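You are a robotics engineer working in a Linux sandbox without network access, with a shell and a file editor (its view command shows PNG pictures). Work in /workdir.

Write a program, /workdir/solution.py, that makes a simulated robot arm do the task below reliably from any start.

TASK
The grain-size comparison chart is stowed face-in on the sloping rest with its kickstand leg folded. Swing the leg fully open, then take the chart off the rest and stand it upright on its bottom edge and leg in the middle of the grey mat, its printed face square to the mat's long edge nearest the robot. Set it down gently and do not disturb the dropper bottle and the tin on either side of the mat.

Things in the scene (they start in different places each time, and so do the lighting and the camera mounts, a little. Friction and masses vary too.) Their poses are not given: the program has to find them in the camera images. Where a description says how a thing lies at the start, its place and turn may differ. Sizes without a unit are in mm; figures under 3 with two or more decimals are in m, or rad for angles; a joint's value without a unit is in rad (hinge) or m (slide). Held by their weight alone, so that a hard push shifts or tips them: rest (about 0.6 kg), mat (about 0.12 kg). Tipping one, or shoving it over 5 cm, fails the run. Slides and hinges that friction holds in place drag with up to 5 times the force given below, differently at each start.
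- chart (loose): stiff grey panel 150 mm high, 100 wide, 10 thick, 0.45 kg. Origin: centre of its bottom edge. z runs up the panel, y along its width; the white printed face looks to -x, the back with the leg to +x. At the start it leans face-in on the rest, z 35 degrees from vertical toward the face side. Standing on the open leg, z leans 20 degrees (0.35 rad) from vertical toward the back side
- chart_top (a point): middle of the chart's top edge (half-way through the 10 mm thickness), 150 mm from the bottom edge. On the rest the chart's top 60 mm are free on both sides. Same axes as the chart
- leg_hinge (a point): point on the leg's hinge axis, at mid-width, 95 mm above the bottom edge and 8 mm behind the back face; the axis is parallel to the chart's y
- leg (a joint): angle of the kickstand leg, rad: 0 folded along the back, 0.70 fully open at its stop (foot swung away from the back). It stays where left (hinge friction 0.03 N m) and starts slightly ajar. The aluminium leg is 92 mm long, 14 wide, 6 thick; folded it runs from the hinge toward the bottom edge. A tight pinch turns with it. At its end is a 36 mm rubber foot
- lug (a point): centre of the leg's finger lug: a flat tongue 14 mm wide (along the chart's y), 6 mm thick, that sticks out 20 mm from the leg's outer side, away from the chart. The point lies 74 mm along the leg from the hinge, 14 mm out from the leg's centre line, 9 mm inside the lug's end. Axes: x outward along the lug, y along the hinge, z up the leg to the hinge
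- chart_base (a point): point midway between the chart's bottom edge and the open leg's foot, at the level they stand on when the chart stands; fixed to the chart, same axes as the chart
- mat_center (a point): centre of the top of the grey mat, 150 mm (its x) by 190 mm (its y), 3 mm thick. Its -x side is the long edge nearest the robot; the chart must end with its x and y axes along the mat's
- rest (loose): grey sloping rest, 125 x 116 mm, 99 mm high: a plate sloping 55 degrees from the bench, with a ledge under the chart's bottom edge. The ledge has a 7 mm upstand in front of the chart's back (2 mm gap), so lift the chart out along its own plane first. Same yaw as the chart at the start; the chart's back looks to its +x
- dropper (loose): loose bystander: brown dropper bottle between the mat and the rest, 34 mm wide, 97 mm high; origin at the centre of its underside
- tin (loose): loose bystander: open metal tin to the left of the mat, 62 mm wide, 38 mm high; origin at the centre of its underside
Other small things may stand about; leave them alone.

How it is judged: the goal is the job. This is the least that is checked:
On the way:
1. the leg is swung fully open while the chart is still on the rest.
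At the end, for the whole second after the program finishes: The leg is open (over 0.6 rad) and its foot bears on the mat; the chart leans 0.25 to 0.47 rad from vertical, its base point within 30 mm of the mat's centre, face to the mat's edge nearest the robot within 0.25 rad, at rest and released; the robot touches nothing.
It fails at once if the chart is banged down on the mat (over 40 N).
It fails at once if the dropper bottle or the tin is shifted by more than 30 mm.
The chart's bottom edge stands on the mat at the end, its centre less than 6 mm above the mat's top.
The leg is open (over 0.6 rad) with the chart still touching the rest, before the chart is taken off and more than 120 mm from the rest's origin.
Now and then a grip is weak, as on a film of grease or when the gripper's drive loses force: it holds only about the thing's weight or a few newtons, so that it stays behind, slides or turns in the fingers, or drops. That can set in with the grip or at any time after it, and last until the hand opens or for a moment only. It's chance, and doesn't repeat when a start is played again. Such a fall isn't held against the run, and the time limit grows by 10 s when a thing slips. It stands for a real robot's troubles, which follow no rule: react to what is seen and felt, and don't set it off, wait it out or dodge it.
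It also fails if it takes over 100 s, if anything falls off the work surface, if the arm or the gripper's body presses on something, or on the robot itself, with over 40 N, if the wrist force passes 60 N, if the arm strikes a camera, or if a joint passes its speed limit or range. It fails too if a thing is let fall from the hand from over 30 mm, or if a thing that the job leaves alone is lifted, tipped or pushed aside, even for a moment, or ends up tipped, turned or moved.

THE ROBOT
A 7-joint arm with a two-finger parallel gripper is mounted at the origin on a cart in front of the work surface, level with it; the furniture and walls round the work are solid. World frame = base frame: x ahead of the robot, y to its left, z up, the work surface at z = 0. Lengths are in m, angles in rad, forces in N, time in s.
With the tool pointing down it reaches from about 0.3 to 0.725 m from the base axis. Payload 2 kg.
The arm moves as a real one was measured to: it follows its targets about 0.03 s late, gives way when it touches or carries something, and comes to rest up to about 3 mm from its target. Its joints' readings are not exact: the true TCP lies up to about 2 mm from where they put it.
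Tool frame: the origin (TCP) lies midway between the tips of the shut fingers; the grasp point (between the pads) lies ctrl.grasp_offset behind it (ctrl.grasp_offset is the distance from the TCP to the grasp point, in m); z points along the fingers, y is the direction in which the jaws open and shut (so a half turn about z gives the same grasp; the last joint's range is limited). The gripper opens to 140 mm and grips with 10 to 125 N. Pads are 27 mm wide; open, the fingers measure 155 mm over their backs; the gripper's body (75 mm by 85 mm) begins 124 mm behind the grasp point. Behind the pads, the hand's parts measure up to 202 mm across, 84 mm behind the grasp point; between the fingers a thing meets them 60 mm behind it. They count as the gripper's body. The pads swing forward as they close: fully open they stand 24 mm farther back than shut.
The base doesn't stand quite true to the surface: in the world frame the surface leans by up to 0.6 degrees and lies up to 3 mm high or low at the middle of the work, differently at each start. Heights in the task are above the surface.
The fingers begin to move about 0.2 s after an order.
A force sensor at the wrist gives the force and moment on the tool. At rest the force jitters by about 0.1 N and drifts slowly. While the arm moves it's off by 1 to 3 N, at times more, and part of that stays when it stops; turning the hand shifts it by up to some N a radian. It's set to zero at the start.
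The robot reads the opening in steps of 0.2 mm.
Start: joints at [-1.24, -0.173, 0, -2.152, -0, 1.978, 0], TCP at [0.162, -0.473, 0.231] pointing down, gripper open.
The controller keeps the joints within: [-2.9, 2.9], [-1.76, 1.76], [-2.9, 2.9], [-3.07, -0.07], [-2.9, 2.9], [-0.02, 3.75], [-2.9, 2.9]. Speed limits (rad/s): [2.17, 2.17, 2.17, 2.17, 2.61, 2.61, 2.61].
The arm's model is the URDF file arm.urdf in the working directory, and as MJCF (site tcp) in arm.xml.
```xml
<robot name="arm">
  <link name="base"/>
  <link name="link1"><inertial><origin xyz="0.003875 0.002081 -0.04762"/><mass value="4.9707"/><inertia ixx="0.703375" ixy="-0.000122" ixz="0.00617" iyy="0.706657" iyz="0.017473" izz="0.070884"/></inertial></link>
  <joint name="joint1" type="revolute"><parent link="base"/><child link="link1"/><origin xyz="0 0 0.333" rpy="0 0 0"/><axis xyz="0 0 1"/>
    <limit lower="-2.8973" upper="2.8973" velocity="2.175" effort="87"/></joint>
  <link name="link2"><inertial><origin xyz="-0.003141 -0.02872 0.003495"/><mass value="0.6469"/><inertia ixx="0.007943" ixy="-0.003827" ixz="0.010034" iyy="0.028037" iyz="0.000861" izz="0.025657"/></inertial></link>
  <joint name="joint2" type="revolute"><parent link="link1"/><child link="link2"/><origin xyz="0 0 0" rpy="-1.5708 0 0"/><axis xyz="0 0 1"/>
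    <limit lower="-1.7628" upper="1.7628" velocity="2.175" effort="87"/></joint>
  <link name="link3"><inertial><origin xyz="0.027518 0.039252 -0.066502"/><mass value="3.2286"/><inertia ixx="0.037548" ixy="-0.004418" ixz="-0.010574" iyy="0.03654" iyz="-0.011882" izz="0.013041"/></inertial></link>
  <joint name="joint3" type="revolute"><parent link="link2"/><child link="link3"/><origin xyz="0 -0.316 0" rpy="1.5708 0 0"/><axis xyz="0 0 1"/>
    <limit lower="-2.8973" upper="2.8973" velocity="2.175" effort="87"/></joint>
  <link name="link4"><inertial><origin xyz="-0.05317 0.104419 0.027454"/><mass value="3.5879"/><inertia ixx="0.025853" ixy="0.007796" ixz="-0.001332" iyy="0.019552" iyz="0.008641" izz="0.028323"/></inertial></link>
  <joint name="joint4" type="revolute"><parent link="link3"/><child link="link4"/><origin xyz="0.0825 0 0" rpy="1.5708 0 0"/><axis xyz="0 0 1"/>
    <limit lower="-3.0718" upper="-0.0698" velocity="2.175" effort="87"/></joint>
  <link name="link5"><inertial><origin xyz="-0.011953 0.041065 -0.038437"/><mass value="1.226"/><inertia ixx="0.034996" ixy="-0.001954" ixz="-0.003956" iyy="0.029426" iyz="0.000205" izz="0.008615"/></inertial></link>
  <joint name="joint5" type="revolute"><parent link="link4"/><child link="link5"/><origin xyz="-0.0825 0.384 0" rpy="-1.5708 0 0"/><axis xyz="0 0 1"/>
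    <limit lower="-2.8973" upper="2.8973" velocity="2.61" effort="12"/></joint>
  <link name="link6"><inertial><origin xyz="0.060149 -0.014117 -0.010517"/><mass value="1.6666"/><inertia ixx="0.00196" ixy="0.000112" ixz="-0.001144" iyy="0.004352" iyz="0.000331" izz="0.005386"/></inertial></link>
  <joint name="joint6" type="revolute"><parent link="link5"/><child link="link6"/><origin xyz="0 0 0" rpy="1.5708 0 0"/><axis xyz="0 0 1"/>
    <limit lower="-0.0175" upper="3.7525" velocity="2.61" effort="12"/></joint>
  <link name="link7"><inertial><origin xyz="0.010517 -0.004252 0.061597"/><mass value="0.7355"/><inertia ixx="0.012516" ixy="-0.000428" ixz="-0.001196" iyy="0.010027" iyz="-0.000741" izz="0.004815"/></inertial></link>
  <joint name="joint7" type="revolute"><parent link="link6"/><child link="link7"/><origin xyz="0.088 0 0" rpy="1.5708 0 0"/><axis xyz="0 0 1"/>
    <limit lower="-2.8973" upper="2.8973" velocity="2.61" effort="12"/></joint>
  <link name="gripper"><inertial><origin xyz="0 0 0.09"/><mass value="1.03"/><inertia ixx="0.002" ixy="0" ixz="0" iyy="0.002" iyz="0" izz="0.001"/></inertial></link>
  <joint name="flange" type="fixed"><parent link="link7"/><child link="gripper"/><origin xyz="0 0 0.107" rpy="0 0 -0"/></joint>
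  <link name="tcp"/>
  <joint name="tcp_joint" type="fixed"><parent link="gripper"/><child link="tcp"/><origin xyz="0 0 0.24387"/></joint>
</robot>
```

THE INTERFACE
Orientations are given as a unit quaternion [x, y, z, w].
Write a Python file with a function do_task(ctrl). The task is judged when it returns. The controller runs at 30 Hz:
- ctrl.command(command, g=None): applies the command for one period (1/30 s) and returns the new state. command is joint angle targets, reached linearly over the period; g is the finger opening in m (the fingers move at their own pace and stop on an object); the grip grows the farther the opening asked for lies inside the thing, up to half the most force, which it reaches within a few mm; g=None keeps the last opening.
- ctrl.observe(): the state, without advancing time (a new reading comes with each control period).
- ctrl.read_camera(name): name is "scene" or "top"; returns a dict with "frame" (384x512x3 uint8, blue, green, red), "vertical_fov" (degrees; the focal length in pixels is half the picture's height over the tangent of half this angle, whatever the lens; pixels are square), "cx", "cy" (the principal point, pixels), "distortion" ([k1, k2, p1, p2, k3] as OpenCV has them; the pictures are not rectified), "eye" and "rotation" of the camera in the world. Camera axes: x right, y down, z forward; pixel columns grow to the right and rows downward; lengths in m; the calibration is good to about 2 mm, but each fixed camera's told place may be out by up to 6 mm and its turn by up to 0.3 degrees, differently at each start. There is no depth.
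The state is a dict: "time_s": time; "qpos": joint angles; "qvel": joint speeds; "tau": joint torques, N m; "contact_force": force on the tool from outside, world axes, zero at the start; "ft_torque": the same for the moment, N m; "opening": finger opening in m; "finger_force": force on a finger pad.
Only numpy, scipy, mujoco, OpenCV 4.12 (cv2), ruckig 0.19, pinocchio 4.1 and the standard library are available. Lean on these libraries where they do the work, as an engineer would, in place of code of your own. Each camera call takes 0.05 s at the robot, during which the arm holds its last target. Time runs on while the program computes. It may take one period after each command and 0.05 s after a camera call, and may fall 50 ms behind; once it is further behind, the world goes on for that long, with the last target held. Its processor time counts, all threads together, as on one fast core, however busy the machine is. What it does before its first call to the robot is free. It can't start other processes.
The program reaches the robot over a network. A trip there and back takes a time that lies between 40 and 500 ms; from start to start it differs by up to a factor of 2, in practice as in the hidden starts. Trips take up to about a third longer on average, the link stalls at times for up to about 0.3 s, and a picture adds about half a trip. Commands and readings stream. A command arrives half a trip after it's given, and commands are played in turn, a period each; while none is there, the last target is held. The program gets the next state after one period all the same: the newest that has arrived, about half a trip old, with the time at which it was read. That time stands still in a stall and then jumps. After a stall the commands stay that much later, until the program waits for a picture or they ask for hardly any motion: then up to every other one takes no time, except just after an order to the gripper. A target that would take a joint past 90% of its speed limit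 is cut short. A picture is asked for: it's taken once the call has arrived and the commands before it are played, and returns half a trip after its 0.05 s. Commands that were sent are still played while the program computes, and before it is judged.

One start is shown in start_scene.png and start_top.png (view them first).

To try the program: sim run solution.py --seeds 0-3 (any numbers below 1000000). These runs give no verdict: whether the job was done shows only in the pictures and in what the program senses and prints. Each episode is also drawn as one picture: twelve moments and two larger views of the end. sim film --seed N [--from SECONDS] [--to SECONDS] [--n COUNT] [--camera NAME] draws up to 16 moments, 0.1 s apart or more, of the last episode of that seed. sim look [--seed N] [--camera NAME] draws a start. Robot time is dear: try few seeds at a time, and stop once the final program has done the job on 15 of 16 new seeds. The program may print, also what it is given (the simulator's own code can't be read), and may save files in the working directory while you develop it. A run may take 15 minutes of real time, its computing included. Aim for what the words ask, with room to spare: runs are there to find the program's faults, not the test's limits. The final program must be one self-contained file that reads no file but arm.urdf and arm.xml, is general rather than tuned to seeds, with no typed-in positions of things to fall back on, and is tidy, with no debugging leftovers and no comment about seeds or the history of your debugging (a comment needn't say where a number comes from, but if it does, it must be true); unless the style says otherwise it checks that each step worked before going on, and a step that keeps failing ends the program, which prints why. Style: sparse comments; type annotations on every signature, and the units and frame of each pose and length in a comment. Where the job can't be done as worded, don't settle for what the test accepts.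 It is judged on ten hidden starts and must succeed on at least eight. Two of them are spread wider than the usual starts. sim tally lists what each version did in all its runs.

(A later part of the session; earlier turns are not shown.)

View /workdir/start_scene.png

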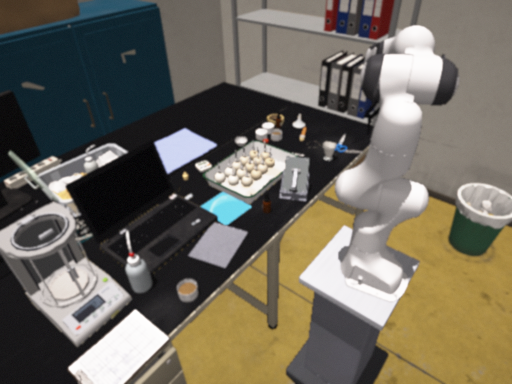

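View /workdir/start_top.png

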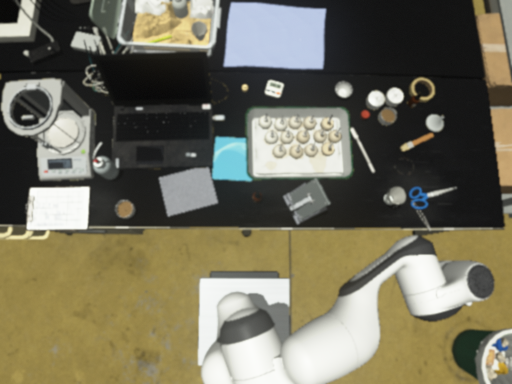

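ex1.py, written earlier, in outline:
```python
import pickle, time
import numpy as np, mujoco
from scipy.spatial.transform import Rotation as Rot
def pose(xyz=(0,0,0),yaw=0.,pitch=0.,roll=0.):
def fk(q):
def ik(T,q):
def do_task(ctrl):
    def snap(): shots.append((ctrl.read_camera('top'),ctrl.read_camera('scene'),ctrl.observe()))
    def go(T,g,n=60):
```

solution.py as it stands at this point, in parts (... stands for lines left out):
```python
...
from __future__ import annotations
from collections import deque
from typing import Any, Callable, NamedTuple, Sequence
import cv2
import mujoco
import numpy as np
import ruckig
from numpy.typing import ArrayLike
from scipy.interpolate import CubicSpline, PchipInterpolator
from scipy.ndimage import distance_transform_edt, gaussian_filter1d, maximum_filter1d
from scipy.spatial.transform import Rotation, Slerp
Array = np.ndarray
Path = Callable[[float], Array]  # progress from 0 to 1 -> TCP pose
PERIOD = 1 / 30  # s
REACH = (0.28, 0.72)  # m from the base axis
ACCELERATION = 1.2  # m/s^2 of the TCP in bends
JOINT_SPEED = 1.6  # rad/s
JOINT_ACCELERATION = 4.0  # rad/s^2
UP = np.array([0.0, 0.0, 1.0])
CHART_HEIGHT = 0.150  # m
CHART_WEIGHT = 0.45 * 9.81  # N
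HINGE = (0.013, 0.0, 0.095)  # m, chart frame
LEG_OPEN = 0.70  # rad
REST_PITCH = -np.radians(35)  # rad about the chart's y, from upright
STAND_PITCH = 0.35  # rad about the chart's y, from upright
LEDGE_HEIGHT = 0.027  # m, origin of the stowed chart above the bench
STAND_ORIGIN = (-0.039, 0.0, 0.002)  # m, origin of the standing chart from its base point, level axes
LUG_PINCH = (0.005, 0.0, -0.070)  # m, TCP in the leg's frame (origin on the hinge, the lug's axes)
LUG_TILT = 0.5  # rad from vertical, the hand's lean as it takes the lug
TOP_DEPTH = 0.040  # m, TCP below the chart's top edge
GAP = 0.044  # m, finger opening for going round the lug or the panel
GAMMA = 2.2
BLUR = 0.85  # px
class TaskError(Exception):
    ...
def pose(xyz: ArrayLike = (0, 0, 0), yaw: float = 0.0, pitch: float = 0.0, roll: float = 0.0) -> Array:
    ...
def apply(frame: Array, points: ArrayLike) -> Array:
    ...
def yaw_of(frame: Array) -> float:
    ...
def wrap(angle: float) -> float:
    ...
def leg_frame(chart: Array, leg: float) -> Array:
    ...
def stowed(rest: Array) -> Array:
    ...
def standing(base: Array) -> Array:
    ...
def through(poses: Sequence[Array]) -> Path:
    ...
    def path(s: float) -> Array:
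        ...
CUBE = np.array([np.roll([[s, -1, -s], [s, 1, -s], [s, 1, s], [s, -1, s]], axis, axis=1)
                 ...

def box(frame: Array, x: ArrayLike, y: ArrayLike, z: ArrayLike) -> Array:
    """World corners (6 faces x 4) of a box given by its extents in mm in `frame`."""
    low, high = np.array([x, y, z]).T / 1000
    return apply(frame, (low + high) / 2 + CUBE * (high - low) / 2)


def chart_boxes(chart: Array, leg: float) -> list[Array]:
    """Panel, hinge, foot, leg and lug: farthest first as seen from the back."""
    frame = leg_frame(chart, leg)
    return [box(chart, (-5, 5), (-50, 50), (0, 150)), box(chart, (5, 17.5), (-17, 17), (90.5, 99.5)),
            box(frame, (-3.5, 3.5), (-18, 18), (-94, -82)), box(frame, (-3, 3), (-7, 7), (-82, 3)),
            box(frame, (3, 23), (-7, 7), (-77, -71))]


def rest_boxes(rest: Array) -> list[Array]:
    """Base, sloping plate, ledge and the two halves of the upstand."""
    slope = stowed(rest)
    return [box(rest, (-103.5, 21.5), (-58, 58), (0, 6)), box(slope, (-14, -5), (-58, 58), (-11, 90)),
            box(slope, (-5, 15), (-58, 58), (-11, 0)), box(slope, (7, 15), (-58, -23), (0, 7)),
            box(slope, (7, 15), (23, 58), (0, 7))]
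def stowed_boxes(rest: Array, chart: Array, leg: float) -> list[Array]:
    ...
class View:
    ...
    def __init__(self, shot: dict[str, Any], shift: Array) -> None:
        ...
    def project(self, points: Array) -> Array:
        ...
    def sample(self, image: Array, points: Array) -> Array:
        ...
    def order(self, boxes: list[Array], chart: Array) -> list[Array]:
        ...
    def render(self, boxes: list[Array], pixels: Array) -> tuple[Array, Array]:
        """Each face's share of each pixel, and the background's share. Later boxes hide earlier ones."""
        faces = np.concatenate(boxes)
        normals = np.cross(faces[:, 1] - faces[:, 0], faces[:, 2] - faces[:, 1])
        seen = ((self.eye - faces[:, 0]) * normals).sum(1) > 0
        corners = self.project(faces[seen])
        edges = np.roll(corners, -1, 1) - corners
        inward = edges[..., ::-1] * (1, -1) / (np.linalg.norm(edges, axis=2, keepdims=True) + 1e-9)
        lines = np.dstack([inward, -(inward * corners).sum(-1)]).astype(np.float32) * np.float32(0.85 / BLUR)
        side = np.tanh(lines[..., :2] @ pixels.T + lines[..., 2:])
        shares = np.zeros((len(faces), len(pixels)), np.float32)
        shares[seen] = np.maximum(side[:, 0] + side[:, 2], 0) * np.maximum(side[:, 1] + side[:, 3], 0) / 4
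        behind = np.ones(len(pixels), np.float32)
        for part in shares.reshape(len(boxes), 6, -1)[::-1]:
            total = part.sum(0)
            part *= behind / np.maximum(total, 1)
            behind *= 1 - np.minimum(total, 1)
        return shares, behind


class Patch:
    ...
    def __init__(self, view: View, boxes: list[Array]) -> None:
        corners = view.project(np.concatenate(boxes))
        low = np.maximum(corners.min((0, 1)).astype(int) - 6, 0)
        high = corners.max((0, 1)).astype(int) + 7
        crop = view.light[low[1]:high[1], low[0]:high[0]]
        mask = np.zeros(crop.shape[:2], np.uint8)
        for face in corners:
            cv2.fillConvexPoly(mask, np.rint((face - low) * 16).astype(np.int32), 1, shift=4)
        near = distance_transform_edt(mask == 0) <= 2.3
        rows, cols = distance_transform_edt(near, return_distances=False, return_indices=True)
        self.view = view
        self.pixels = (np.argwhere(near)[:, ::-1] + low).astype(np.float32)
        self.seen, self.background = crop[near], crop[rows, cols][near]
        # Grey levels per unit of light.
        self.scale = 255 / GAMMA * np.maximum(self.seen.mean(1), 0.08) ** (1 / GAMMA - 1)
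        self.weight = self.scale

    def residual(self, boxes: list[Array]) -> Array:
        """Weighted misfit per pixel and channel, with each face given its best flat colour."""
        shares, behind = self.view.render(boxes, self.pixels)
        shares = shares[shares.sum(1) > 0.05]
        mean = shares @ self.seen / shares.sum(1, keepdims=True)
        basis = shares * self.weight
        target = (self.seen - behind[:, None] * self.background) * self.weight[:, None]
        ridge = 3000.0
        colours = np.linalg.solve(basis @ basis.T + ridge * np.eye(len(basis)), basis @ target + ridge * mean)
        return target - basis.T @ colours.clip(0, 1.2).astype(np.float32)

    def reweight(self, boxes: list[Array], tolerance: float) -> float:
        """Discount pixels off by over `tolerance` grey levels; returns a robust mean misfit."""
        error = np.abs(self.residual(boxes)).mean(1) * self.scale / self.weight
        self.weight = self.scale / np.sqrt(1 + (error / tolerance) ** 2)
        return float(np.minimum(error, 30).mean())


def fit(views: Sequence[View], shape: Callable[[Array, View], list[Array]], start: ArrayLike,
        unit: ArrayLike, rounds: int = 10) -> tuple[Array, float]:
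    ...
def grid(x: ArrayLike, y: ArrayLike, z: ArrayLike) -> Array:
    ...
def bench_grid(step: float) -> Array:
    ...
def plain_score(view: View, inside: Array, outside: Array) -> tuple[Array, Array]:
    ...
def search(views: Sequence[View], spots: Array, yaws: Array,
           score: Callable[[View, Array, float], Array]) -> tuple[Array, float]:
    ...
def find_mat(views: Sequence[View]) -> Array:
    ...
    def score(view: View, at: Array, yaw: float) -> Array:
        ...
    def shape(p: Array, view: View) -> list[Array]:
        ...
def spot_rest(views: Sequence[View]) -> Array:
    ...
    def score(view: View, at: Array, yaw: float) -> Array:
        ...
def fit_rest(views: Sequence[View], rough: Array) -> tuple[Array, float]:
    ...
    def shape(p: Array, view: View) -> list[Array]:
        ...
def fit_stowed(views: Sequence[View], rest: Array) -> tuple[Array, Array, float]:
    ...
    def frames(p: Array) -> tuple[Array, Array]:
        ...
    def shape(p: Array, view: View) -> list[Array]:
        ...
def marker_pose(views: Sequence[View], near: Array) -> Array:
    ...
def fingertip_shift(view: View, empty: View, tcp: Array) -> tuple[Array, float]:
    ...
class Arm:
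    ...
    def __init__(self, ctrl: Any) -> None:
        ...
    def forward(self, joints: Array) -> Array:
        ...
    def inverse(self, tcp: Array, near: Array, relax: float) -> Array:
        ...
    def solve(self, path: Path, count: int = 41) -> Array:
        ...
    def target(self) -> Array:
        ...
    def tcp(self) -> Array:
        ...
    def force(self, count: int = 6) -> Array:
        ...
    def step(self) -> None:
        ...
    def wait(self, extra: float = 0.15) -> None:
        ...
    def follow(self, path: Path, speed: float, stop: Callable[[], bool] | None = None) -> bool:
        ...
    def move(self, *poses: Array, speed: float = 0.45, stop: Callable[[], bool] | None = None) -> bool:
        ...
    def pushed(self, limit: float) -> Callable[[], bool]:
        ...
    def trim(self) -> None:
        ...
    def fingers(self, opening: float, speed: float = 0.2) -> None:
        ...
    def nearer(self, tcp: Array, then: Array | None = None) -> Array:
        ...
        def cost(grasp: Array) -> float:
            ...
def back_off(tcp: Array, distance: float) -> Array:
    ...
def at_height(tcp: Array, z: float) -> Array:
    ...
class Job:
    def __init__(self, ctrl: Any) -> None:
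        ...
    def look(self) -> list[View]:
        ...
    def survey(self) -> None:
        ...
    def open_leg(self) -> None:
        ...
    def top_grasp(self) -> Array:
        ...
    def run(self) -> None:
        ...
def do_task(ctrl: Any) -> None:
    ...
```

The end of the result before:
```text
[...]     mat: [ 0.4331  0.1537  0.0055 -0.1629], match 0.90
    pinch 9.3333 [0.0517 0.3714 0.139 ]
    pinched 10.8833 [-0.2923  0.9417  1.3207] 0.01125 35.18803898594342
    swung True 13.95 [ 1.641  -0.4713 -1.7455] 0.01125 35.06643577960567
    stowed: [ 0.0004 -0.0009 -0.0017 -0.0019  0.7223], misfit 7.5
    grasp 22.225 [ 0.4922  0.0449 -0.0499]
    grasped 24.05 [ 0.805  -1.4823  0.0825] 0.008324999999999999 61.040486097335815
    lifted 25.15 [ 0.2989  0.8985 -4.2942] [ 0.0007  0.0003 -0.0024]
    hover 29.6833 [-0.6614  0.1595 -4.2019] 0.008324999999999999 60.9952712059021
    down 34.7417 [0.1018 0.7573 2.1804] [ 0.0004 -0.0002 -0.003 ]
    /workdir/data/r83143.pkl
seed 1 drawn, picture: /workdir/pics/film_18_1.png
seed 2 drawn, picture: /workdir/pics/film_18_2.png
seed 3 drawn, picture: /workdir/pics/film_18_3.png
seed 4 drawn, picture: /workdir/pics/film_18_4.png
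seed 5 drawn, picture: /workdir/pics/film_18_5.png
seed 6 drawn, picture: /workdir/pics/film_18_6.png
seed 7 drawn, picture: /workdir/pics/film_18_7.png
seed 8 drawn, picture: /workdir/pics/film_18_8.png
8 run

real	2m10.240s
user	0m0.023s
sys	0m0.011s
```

```bash
cd /workdir; cat > t5.py <<'E'
import os;os.environ['OPENBLAS_NUM_THREADS']='1'
from solution import *
import solution,pickle
from ex1 import fk
solution.print=lambda *a:None
np.set_printoptions(suppress=True,precision=3,linewidth=200)
ims=[]
for r in '83777 94746 16775 53672 82898 47856 24600 27058 83143'.split():
    log,S=pickle.load(open(f'data/r{r}.pkl','rb'));sh=[np.zeros(2),np.zeros(2)]
    V=[View(s[1],sh[i%2]) for i,s in enumerate(S)];rough=spot_rest(V[:2])
    for k in (0,1): sh[k]+=fingertip_shift(V[2+k],V[k],fk(S[3][2]['qpos']))[0]
    R,C,leg=fit_rest(V[:2],rough);H=apply(C,HINGE)
    free=[s for c,g,s in log if s['finger_force']==0 and abs(s['qvel']).max()<.01]
    A=np.concatenate([np.cross(fk(s['qpos'])[:3,2],-UP) for s in free]);b=np.concatenate([s['ft_torque'] for s in free]);k=A@b/(A@A)
    L=[s for c,g,s in log if s['time_s']<15 and s['finger_force']>10];T0=fk(L[0]['qpos']);o=[]
    for s in L[::5]:
        T=fk(s['qpos']);m=s['ft_torque']-k*np.cross(T[:3,2],-UP)+np.cross(apply(T,(0,0,-.24387))-H,s['contact_force'])
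        o.append((leg+Rotation.from_matrix(T[:3,:3]@T0[:3,:3].T).magnitude(),m@C[:3,1]))
    print(r,k,np.std(b-k*A));print(np.array(o).T.round(2))
    if len(V)>4 and r in('82898','47856','27058','16775'):
        R,C,leg=fit_stowed(V[4:6],R);row=[]
        for v in V[4:6]:
            B=stowed_boxes(R,C,leg);P=Patch(v,B);res=P.residual(B)/P.weight[:,None];im=v.light.copy();px=P.pixels.astype(int);im[px[:,1],px[:,0]]-=res
            c=px.mean(0).astype(int)-30
            for a in (v.light,im): row.append(cv2.resize((a[c[1]:c[1]+60,c[0]:c[0]+60].clip(0,1)**(1/2.2)*255).astype(np.uint8),None,fx=8,fy=8,interpolation=cv2.INTER_CUBIC))
        ims.append(np.hstack(row))
cv2.imwrite('z.png',np.vstack(ims))
E
python3 t5.py
```

View /workdir/z.png

```text
83777 2.2668081935029654 0.029133255176358935
[[ 0.16  0.17  0.17  0.17  0.17  0.19  0.24  0.28  0.32  0.35  0.41  0.45  0.5   0.55  0.6   0.64  0.68  0.73  0.74  0.74  0.74  0.74]
 [ 0.07  0.01  0.02 -0.04  0.02  0.05  0.1   0.21  0.12  0.28  0.14  0.02  0.14  0.07  0.17  0.15  0.1  -0.03  0.21  0.2   0.16  0.18]]
94746 2.2008182147856306 0.02392269082756174
[[ 0.2   0.2   0.2   0.2   0.2   0.22  0.27  0.31  0.36  0.4   0.46  0.51  0.56  0.57  0.65  0.69  0.73  0.75  0.75  0.75  0.75  0.75]
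 [-0.12 -0.2  -0.11 -0.19 -0.18  0.15  0.07  0.16  0.12  0.1   0.13  0.3   0.13  0.3   0.29  0.13  0.03  0.07  0.24  0.13  0.2   0.17]]
16775 2.2506746200682217 0.027021560322712447
[[ 0.05  0.05  0.05  0.05  0.06  0.08  0.14  0.19  0.24  0.29  0.32  0.38  0.43  0.46  0.53  0.57  0.6   0.67  0.71  0.75  0.75  0.75  0.75  0.75]
 [-0.04 -0.07 -0.06 -0.02  0.2   0.14 -0.23  0.16  0.   -0.18 -0.07  0.09 -0.08  0.05  0.2   0.01  0.03 -0.11  0.11  0.19  0.52  0.51  0.49  0.51]]
53672 2.2333748154533777 0.019175393134812153
[[ 0.23  0.23  0.23  0.23  0.26  0.31  0.34  0.4   0.45  0.5   0.55  0.58  0.63  0.68  0.72  0.73  0.73  0.73  0.73]
 [ 0.09 -0.02 -0.03 -0.02  0.21 -0.04 -0.03  0.13 -0.04  0.06  0.1   0.09  0.11  0.06 -0.02  0.06  0.06  0.08  0.04]]
82898 2.2639984493359395 0.021338343499276574
[[ 0.18  0.18  0.18  0.18  0.18  0.23  0.28  0.33  0.36  0.41  0.45  0.5   0.55  0.6   0.65  0.7   0.72  0.73  0.73  0.73  0.73  0.73]
 [-0.01  0.07  0.04  0.    0.21 -0.2   0.07  0.05  0.06 -0.12 -0.08  0.07  0.13  0.05  0.13  0.01 -0.11  0.35  0.15  0.22  0.21  0.13]]
47856 2.3027251742109187 0.02575654525584781
[[ 0.05  0.05  0.05  0.05  0.05  0.11  0.15  0.19  0.23  0.29  0.33  0.38  0.43  0.48  0.52  0.57  0.62  0.65  0.71  0.74  0.74  0.74  0.74  0.74]
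 [ 0.14  0.09  0.11  0.08  0.37 -0.05  0.24  0.37  0.05  0.19  0.31  0.16  0.38  0.43  0.34  0.17  0.13  0.18  0.38  0.02  0.34  0.36  0.27  0.38]]
24600 2.2662327160214155 0.027280139450935544
[[ 0.15  0.15  0.15  0.15  0.17  0.19  0.25  0.3   0.34  0.4   0.44  0.49  0.52  0.59  0.6   0.68  0.72  0.75  0.75  0.75  0.75]
 [-0.04 -0.01  0.07  0.06 -0.47  0.2  -0.12 -0.19 -0.12 -0.17 -0.17 -0.28 -0.36 -0.06 -0.05 -0.03 -0.2  -0.25 -0.07 -0.05 -0.02]]
27058 2.272436553348743 0.02302971731087816
[[ 0.21  0.21  0.21  0.21  0.22  0.26  0.28  0.34  0.35  0.38  0.44  0.49  0.54  0.59  0.63  0.68  0.73  0.76  0.76  0.76  0.76]
 [ 0.08 -0.01  0.02 -0.02  0.42 -0.22  0.2   0.22  0.46 -0.1   0.11  0.11  0.11  0.3   0.17  0.21  0.17 -0.17  0.27  0.2   0.17]]
83143 2.261022357509006 0.028279952484374305
[[ 0.06  0.06  0.06  0.06  0.06  0.07  0.13  0.17  0.21  0.27  0.31  0.36  0.4   0.45  0.5   0.55  0.6   0.64  0.69  0.74  0.75  0.75  0.75]
 [-0.1  -0.1  -0.01 -0.02  0.01  0.3   0.12 -0.11  0.03  0.26  0.18  0.07  0.17  0.08  0.18  0.26  0.45  0.33  0.3   0.36  0.45  0.52  0.56]]
```

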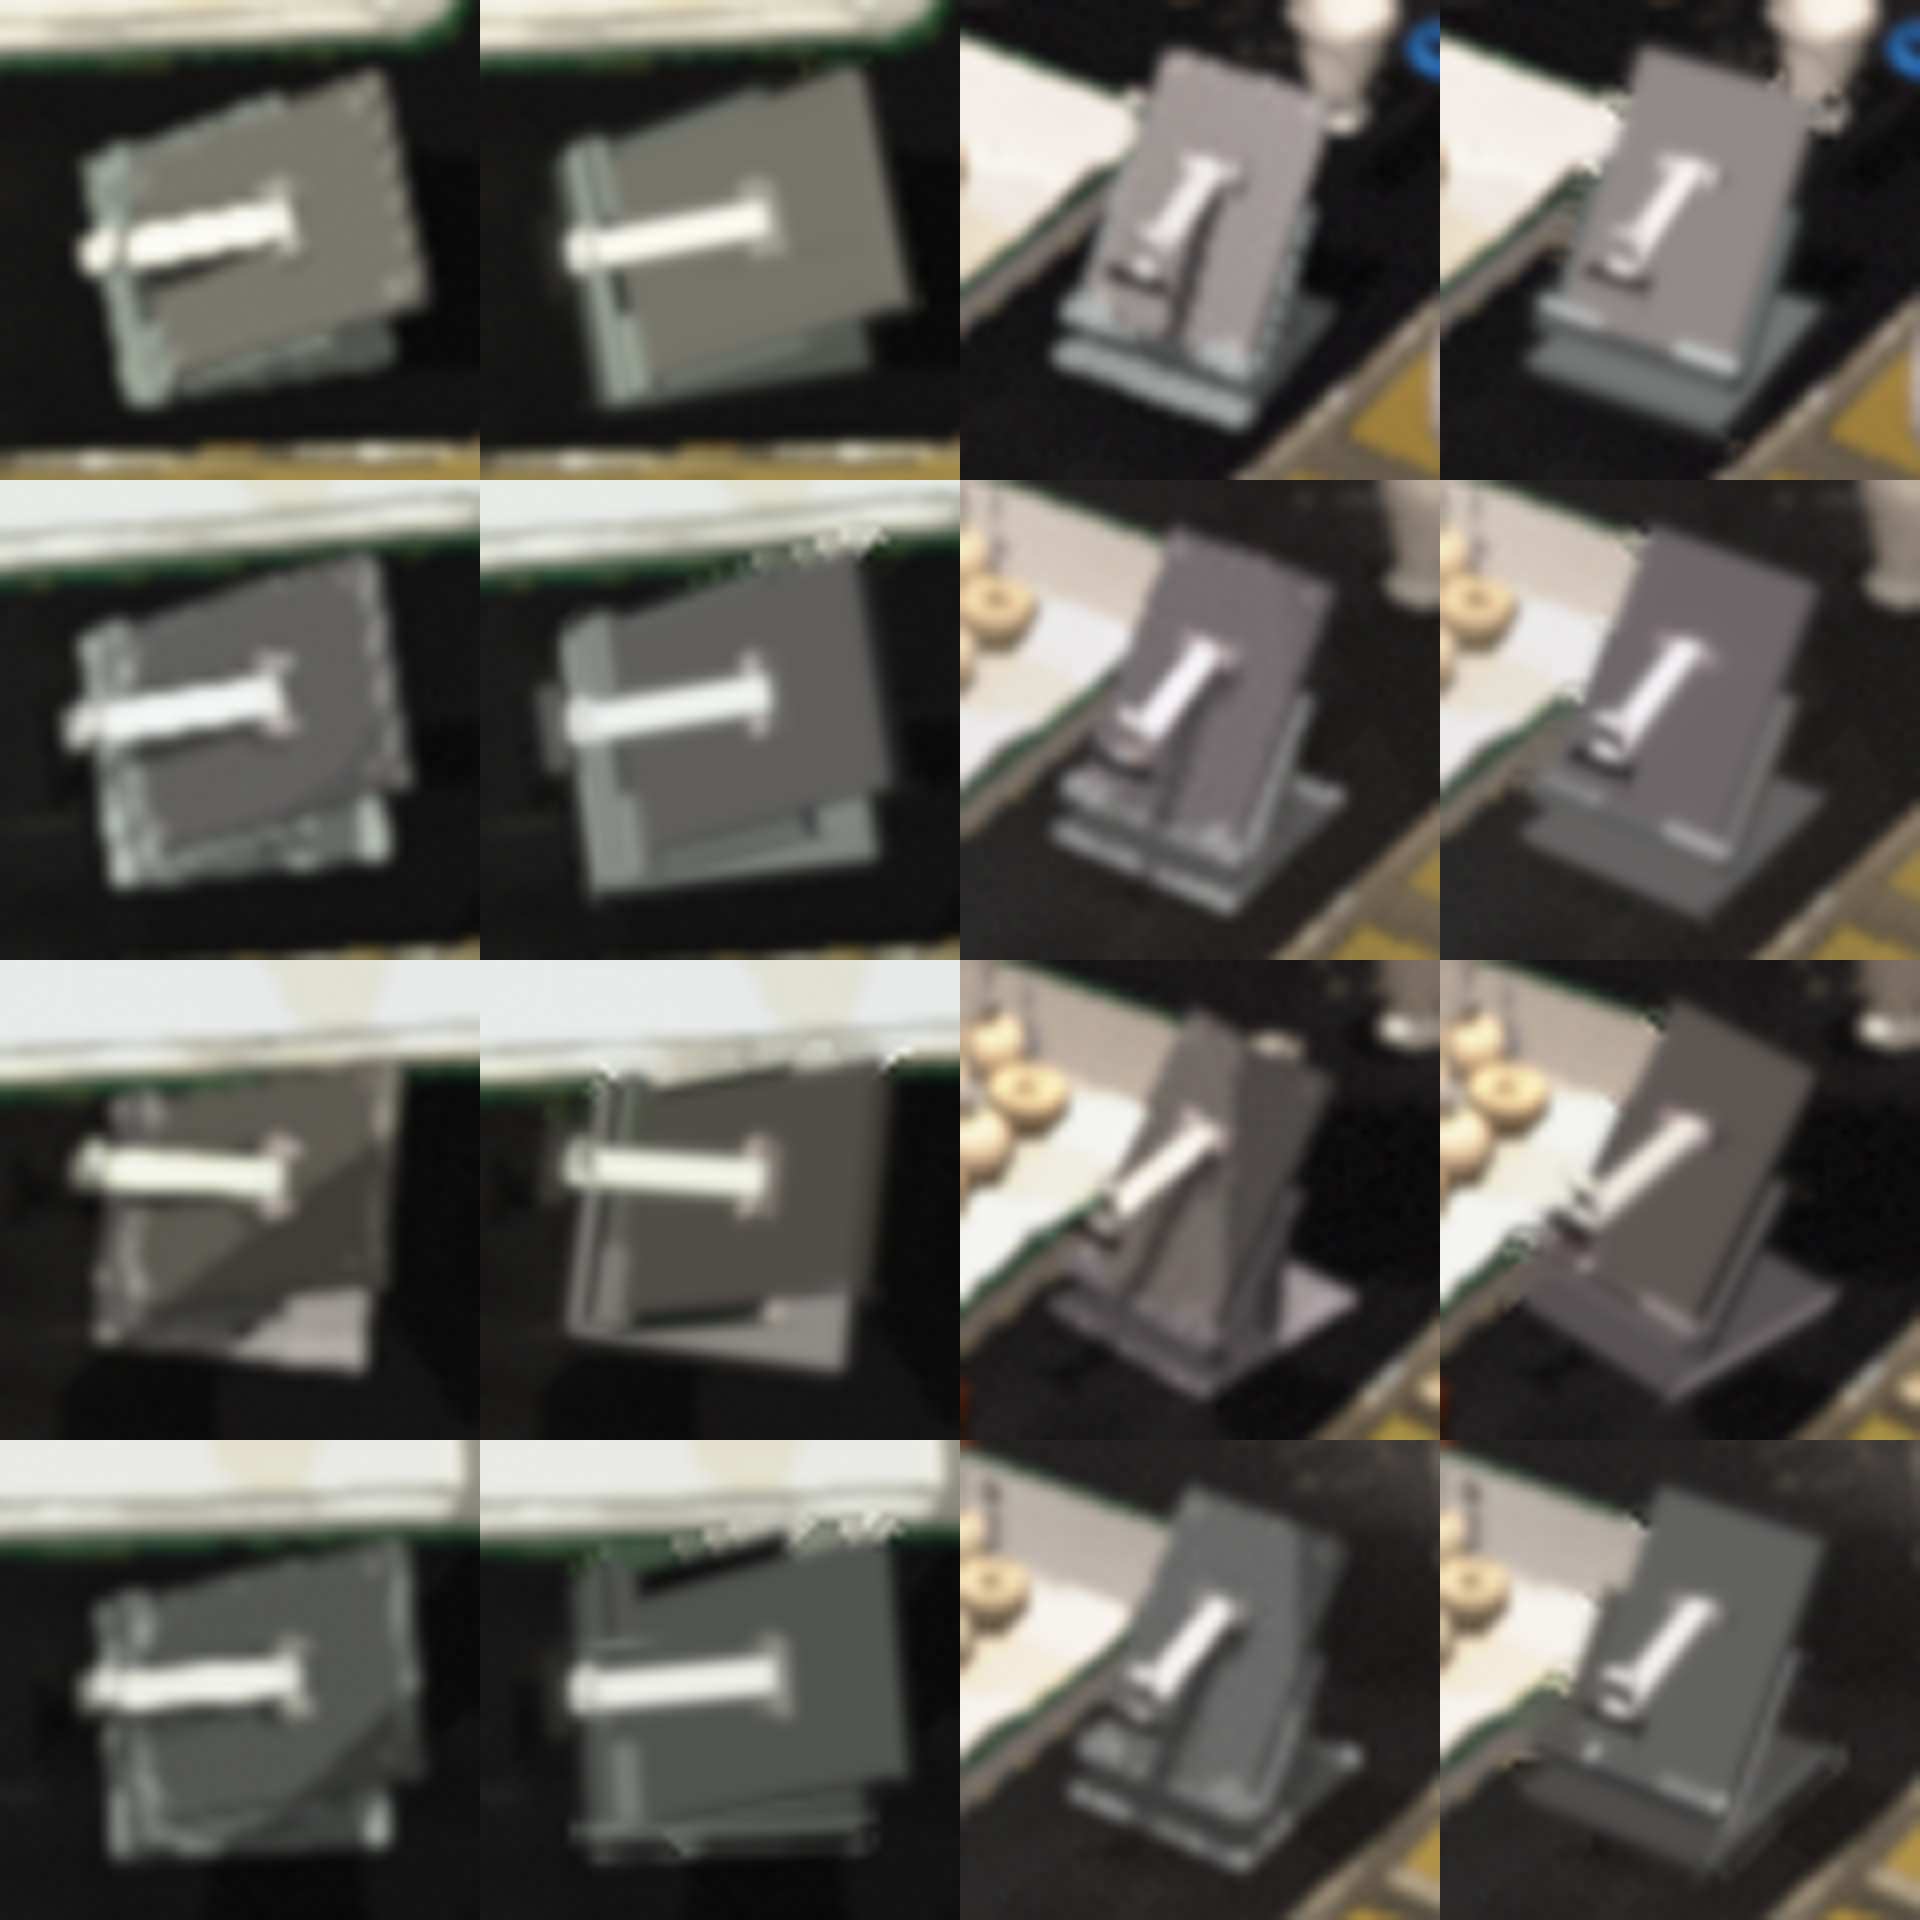

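```bash
cd /workdir; python3 - <<'E'
s=open('solution.py').read()
a=s.index('def box(');b=s.index('def chart_boxes')
s=s[:a]+'''class Box(NamedTuple):
    faces: Array  # m, world corners, 6 faces x 4
    black: bool


def box(frame: Array, x: ArrayLike, y: ArrayLike, z: ArrayLike, black: bool = False) -> Box:
    """A box given by its extents in mm in `frame`."""
    low, high = np.array([x, y, z]).T / 1000
    return Box(apply(frame, (low + high) / 2 + CUBE * (high - low) / 2), black)


'''+s[b:]
s=s.replace('list[Array]','list[Box]').replace('np.concatenate(boxes)','np.concatenate([b.faces for b in boxes])').replace('(-94, -82))','(-94, -82), black=True)')
s=s.replace('''        self.weight = self.scale

''','''        # The background is guessed from the nearest clear pixel, which says little where it is busy.
        clear = view.grey[low[1]:high[1], low[0]:high[0]][rows, cols]
        busy = cv2.morphologyEx(clear, cv2.MORPH_GRADIENT, np.ones((5, 5), np.uint8))[rows, cols][near]
        self.doubt = 0.5 * busy * np.sqrt(view.render(boxes, self.pixels)[1])
        self.level = float(np.median(crop[mask > 0]))
        self.weight = self.scale

''')
s=s.replace('''        shares = shares[shares.sum(1) > 0.05]
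''','''        visible = shares.sum(1) > 0.05
        shares, black = shares[visible], np.repeat([b.black for b in boxes], 6)[visible, None]
''')
s=s.replace('''        return target - basis.T @ colours.clip(0, 1.2).astype(np.float32)''','''        dim = 0.3 * self.level
        return target - basis.T @ np.where(black, colours.clip(0, dim / 2), colours.clip(dim, 1.2)).astype(np.float32)''')
s=s.replace('np.sqrt(1 + (error / tolerance) ** 2)','np.sqrt(1 + (error ** 2 + self.doubt ** 2) / tolerance ** 2)')
open('solution.py','w').write(s)
E
cat > t6.py <<'E'
import os;os.environ['OPENBLAS_NUM_THREADS']='1'
from solution import *
import solution,pickle
from ex1 import fk
solution.print=lambda *a:None
np.set_printoptions(suppress=True,precision=1,linewidth=200)
g=dict(h=27,b1=21.5,bt=6,pt=8,p1=90,lt=8,lx=13,uy=23,hy=17,hr=4.5,fr=3.5,f0=-94,f1=-82,l1=3,s1=8,sy=55,sig=8.5)
def model(p,g,k):
    x,y,z,yaw,th,d=p;R=pose(np.array([x,y,z])/1e3+np.array([-.8,-.6,0])*d/1e3*(2*k-1),yaw/100);C=R@pose((0,0,g['h']/1e3),pitch=REST_PITCH)
    L=leg_frame(C,th/100);solution.BLUR=g['sig']/10
    return [box(R,(g['b1']-125,g['b1']),(-58,58),(0,g['bt'])),box(R,(-10,g['s1']),(-g['sy'],g['sy']),(g['bt'],22)),box(C,(-5-g['pt'],-5),(-58,58),(-g['lt'],g['p1'])),box(C,(-5,g['lx']),(-58,58),(-g['lt'],0)),box(C,(-5,5),(-50,50),(0,150)),
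     box(C,(7,g['lx']),(-58,-g['uy']),(0,7)),box(C,(7,g['lx']),(g['uy'],58),(0,7)),box(C,(5,13+g['hr']),(-g['hy'],g['hy']),(95-g['hr'],95+g['hr'])),
     box(L,(-g['fr'],g['fr']),(-18,18),(g['f0'],g['f1']),True),box(L,(-3,3),(-7,7),(g['f1'],g['l1'])),box(L,(3,23),(-7,7),(-77,-71))]
D=[];P=[];names=[]
for r in '83777 94746 16775 53672 82898 47856 24600 27058 83143'.split():
    log,S=pickle.load(open(f'data/r{r}.pkl','rb'));sh=[np.zeros(2),np.zeros(2)]
    V=[View(s[1],sh[i%2]) for i,s in enumerate(S)]
    for k in (0,1): sh[k]+=fingertip_shift(V[2+k],V[k],fk(S[3][2]['qpos']))[0]
    R,C,leg=fit_rest(V[:2],spot_rest(V[:2]))
    D.append(V[:2]);P.append(np.r_[C[:2,3]*1e3,R[2,3]*1e3,yaw_of(R)*100,leg*100,0]);names.append(r)
    if len(V)>4: D.append(V[4:6]);P.append(np.r_[P[-1][:4],68,0]);names.append('     ')
def gn(f,p,lam=20):
    r=f(p);J=np.array([(f(p+.2*e)-r)/.2 for e in np.eye(len(p))]);return p-1.3*np.linalg.solve(J@J.T+lam*np.eye(len(p)),J@r)
def res(i,p,g): return np.concatenate([PP[i][k].residual(model(p,g,k)).ravel() for k in(0,1)])
for it in range(25):
    PP=[]
    for i in range(len(D)):
        PP.append([Patch(v,model(P[i],g,k)) for k,v in enumerate(D[i])])
        for k in (0,1): PP[i][k].reweight(model(P[i],g,k),10.)
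        P[i]=gn(lambda p:res(i,p,g),P[i])
    if it>2: g=dict(zip(g,gn(lambda a:np.concatenate([res(i,P[i],dict(zip(g,a))) for i in range(len(D))]),np.array(list(g.values()),float),1000)))
print({k:round(float(v),1) for k,v in g.items()})
for n,p in zip(names,P):print(n,p)
E
time python3 t6.py
```

```text
{'h': 27.0, 'b1': 15.7, 'bt': 4.9, 'pt': 10.6, 'p1': 88.4, 'lt': 5.0, 'lx': 8.8, 'uy': 23.0, 'hy': 17.3, 'hr': 3.7, 'fr': 1.8, 'f0': -94.8, 'f1': -80.8, 'l1': 3.2, 's1': 18.2, 'sy': 52.8, 'sig': 7.3}
83777 [ 427.6 -196.6    3.9  171.9   14.9    0. ]
      [ 427.1 -196.3    3.8  172.7   71.8    0.6]
94746 [ 404.  -276.1    0.8  204.1   19.8   -0.4]
16775 [ 411.5 -239.6   -0.3  168.9    1.8   -0.4]
      [ 411.6 -240.2   -1.1  169.5   73.2   -0.2]
53672 [ 416.  -295.2   -0.3  168.2   15.2    1.5]
82898 [ 429.7 -190.     7.2  161.2   17.5    1.9]
      [ 430.3 -190.4    6.4  161.5   67.6    1.7]
47856 [ 452.7 -177.5    2.3  139.9    3.6    0.7]
      [ 452.3 -177.5    3.   139.    68.4    0.6]
24600 [ 425.5 -262.9    4.4  152.1   11.4    0.9]
      [ 425.9 -264.2    4.3  153.    71.     0.7]
27058 [ 430.5 -212.5    3.7  158.7   14.2    1. ]
      [ 430.5 -213.5    2.6  159.8   68.1    0.4]
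83143 [ 410.3 -137.1    3.8  187.6    5.     0.4]
      [ 409.6 -137.     4.1  188.    72.4    0.6]

real	0m24.420s
user	0m24.015s
sys	0m0.276s
```

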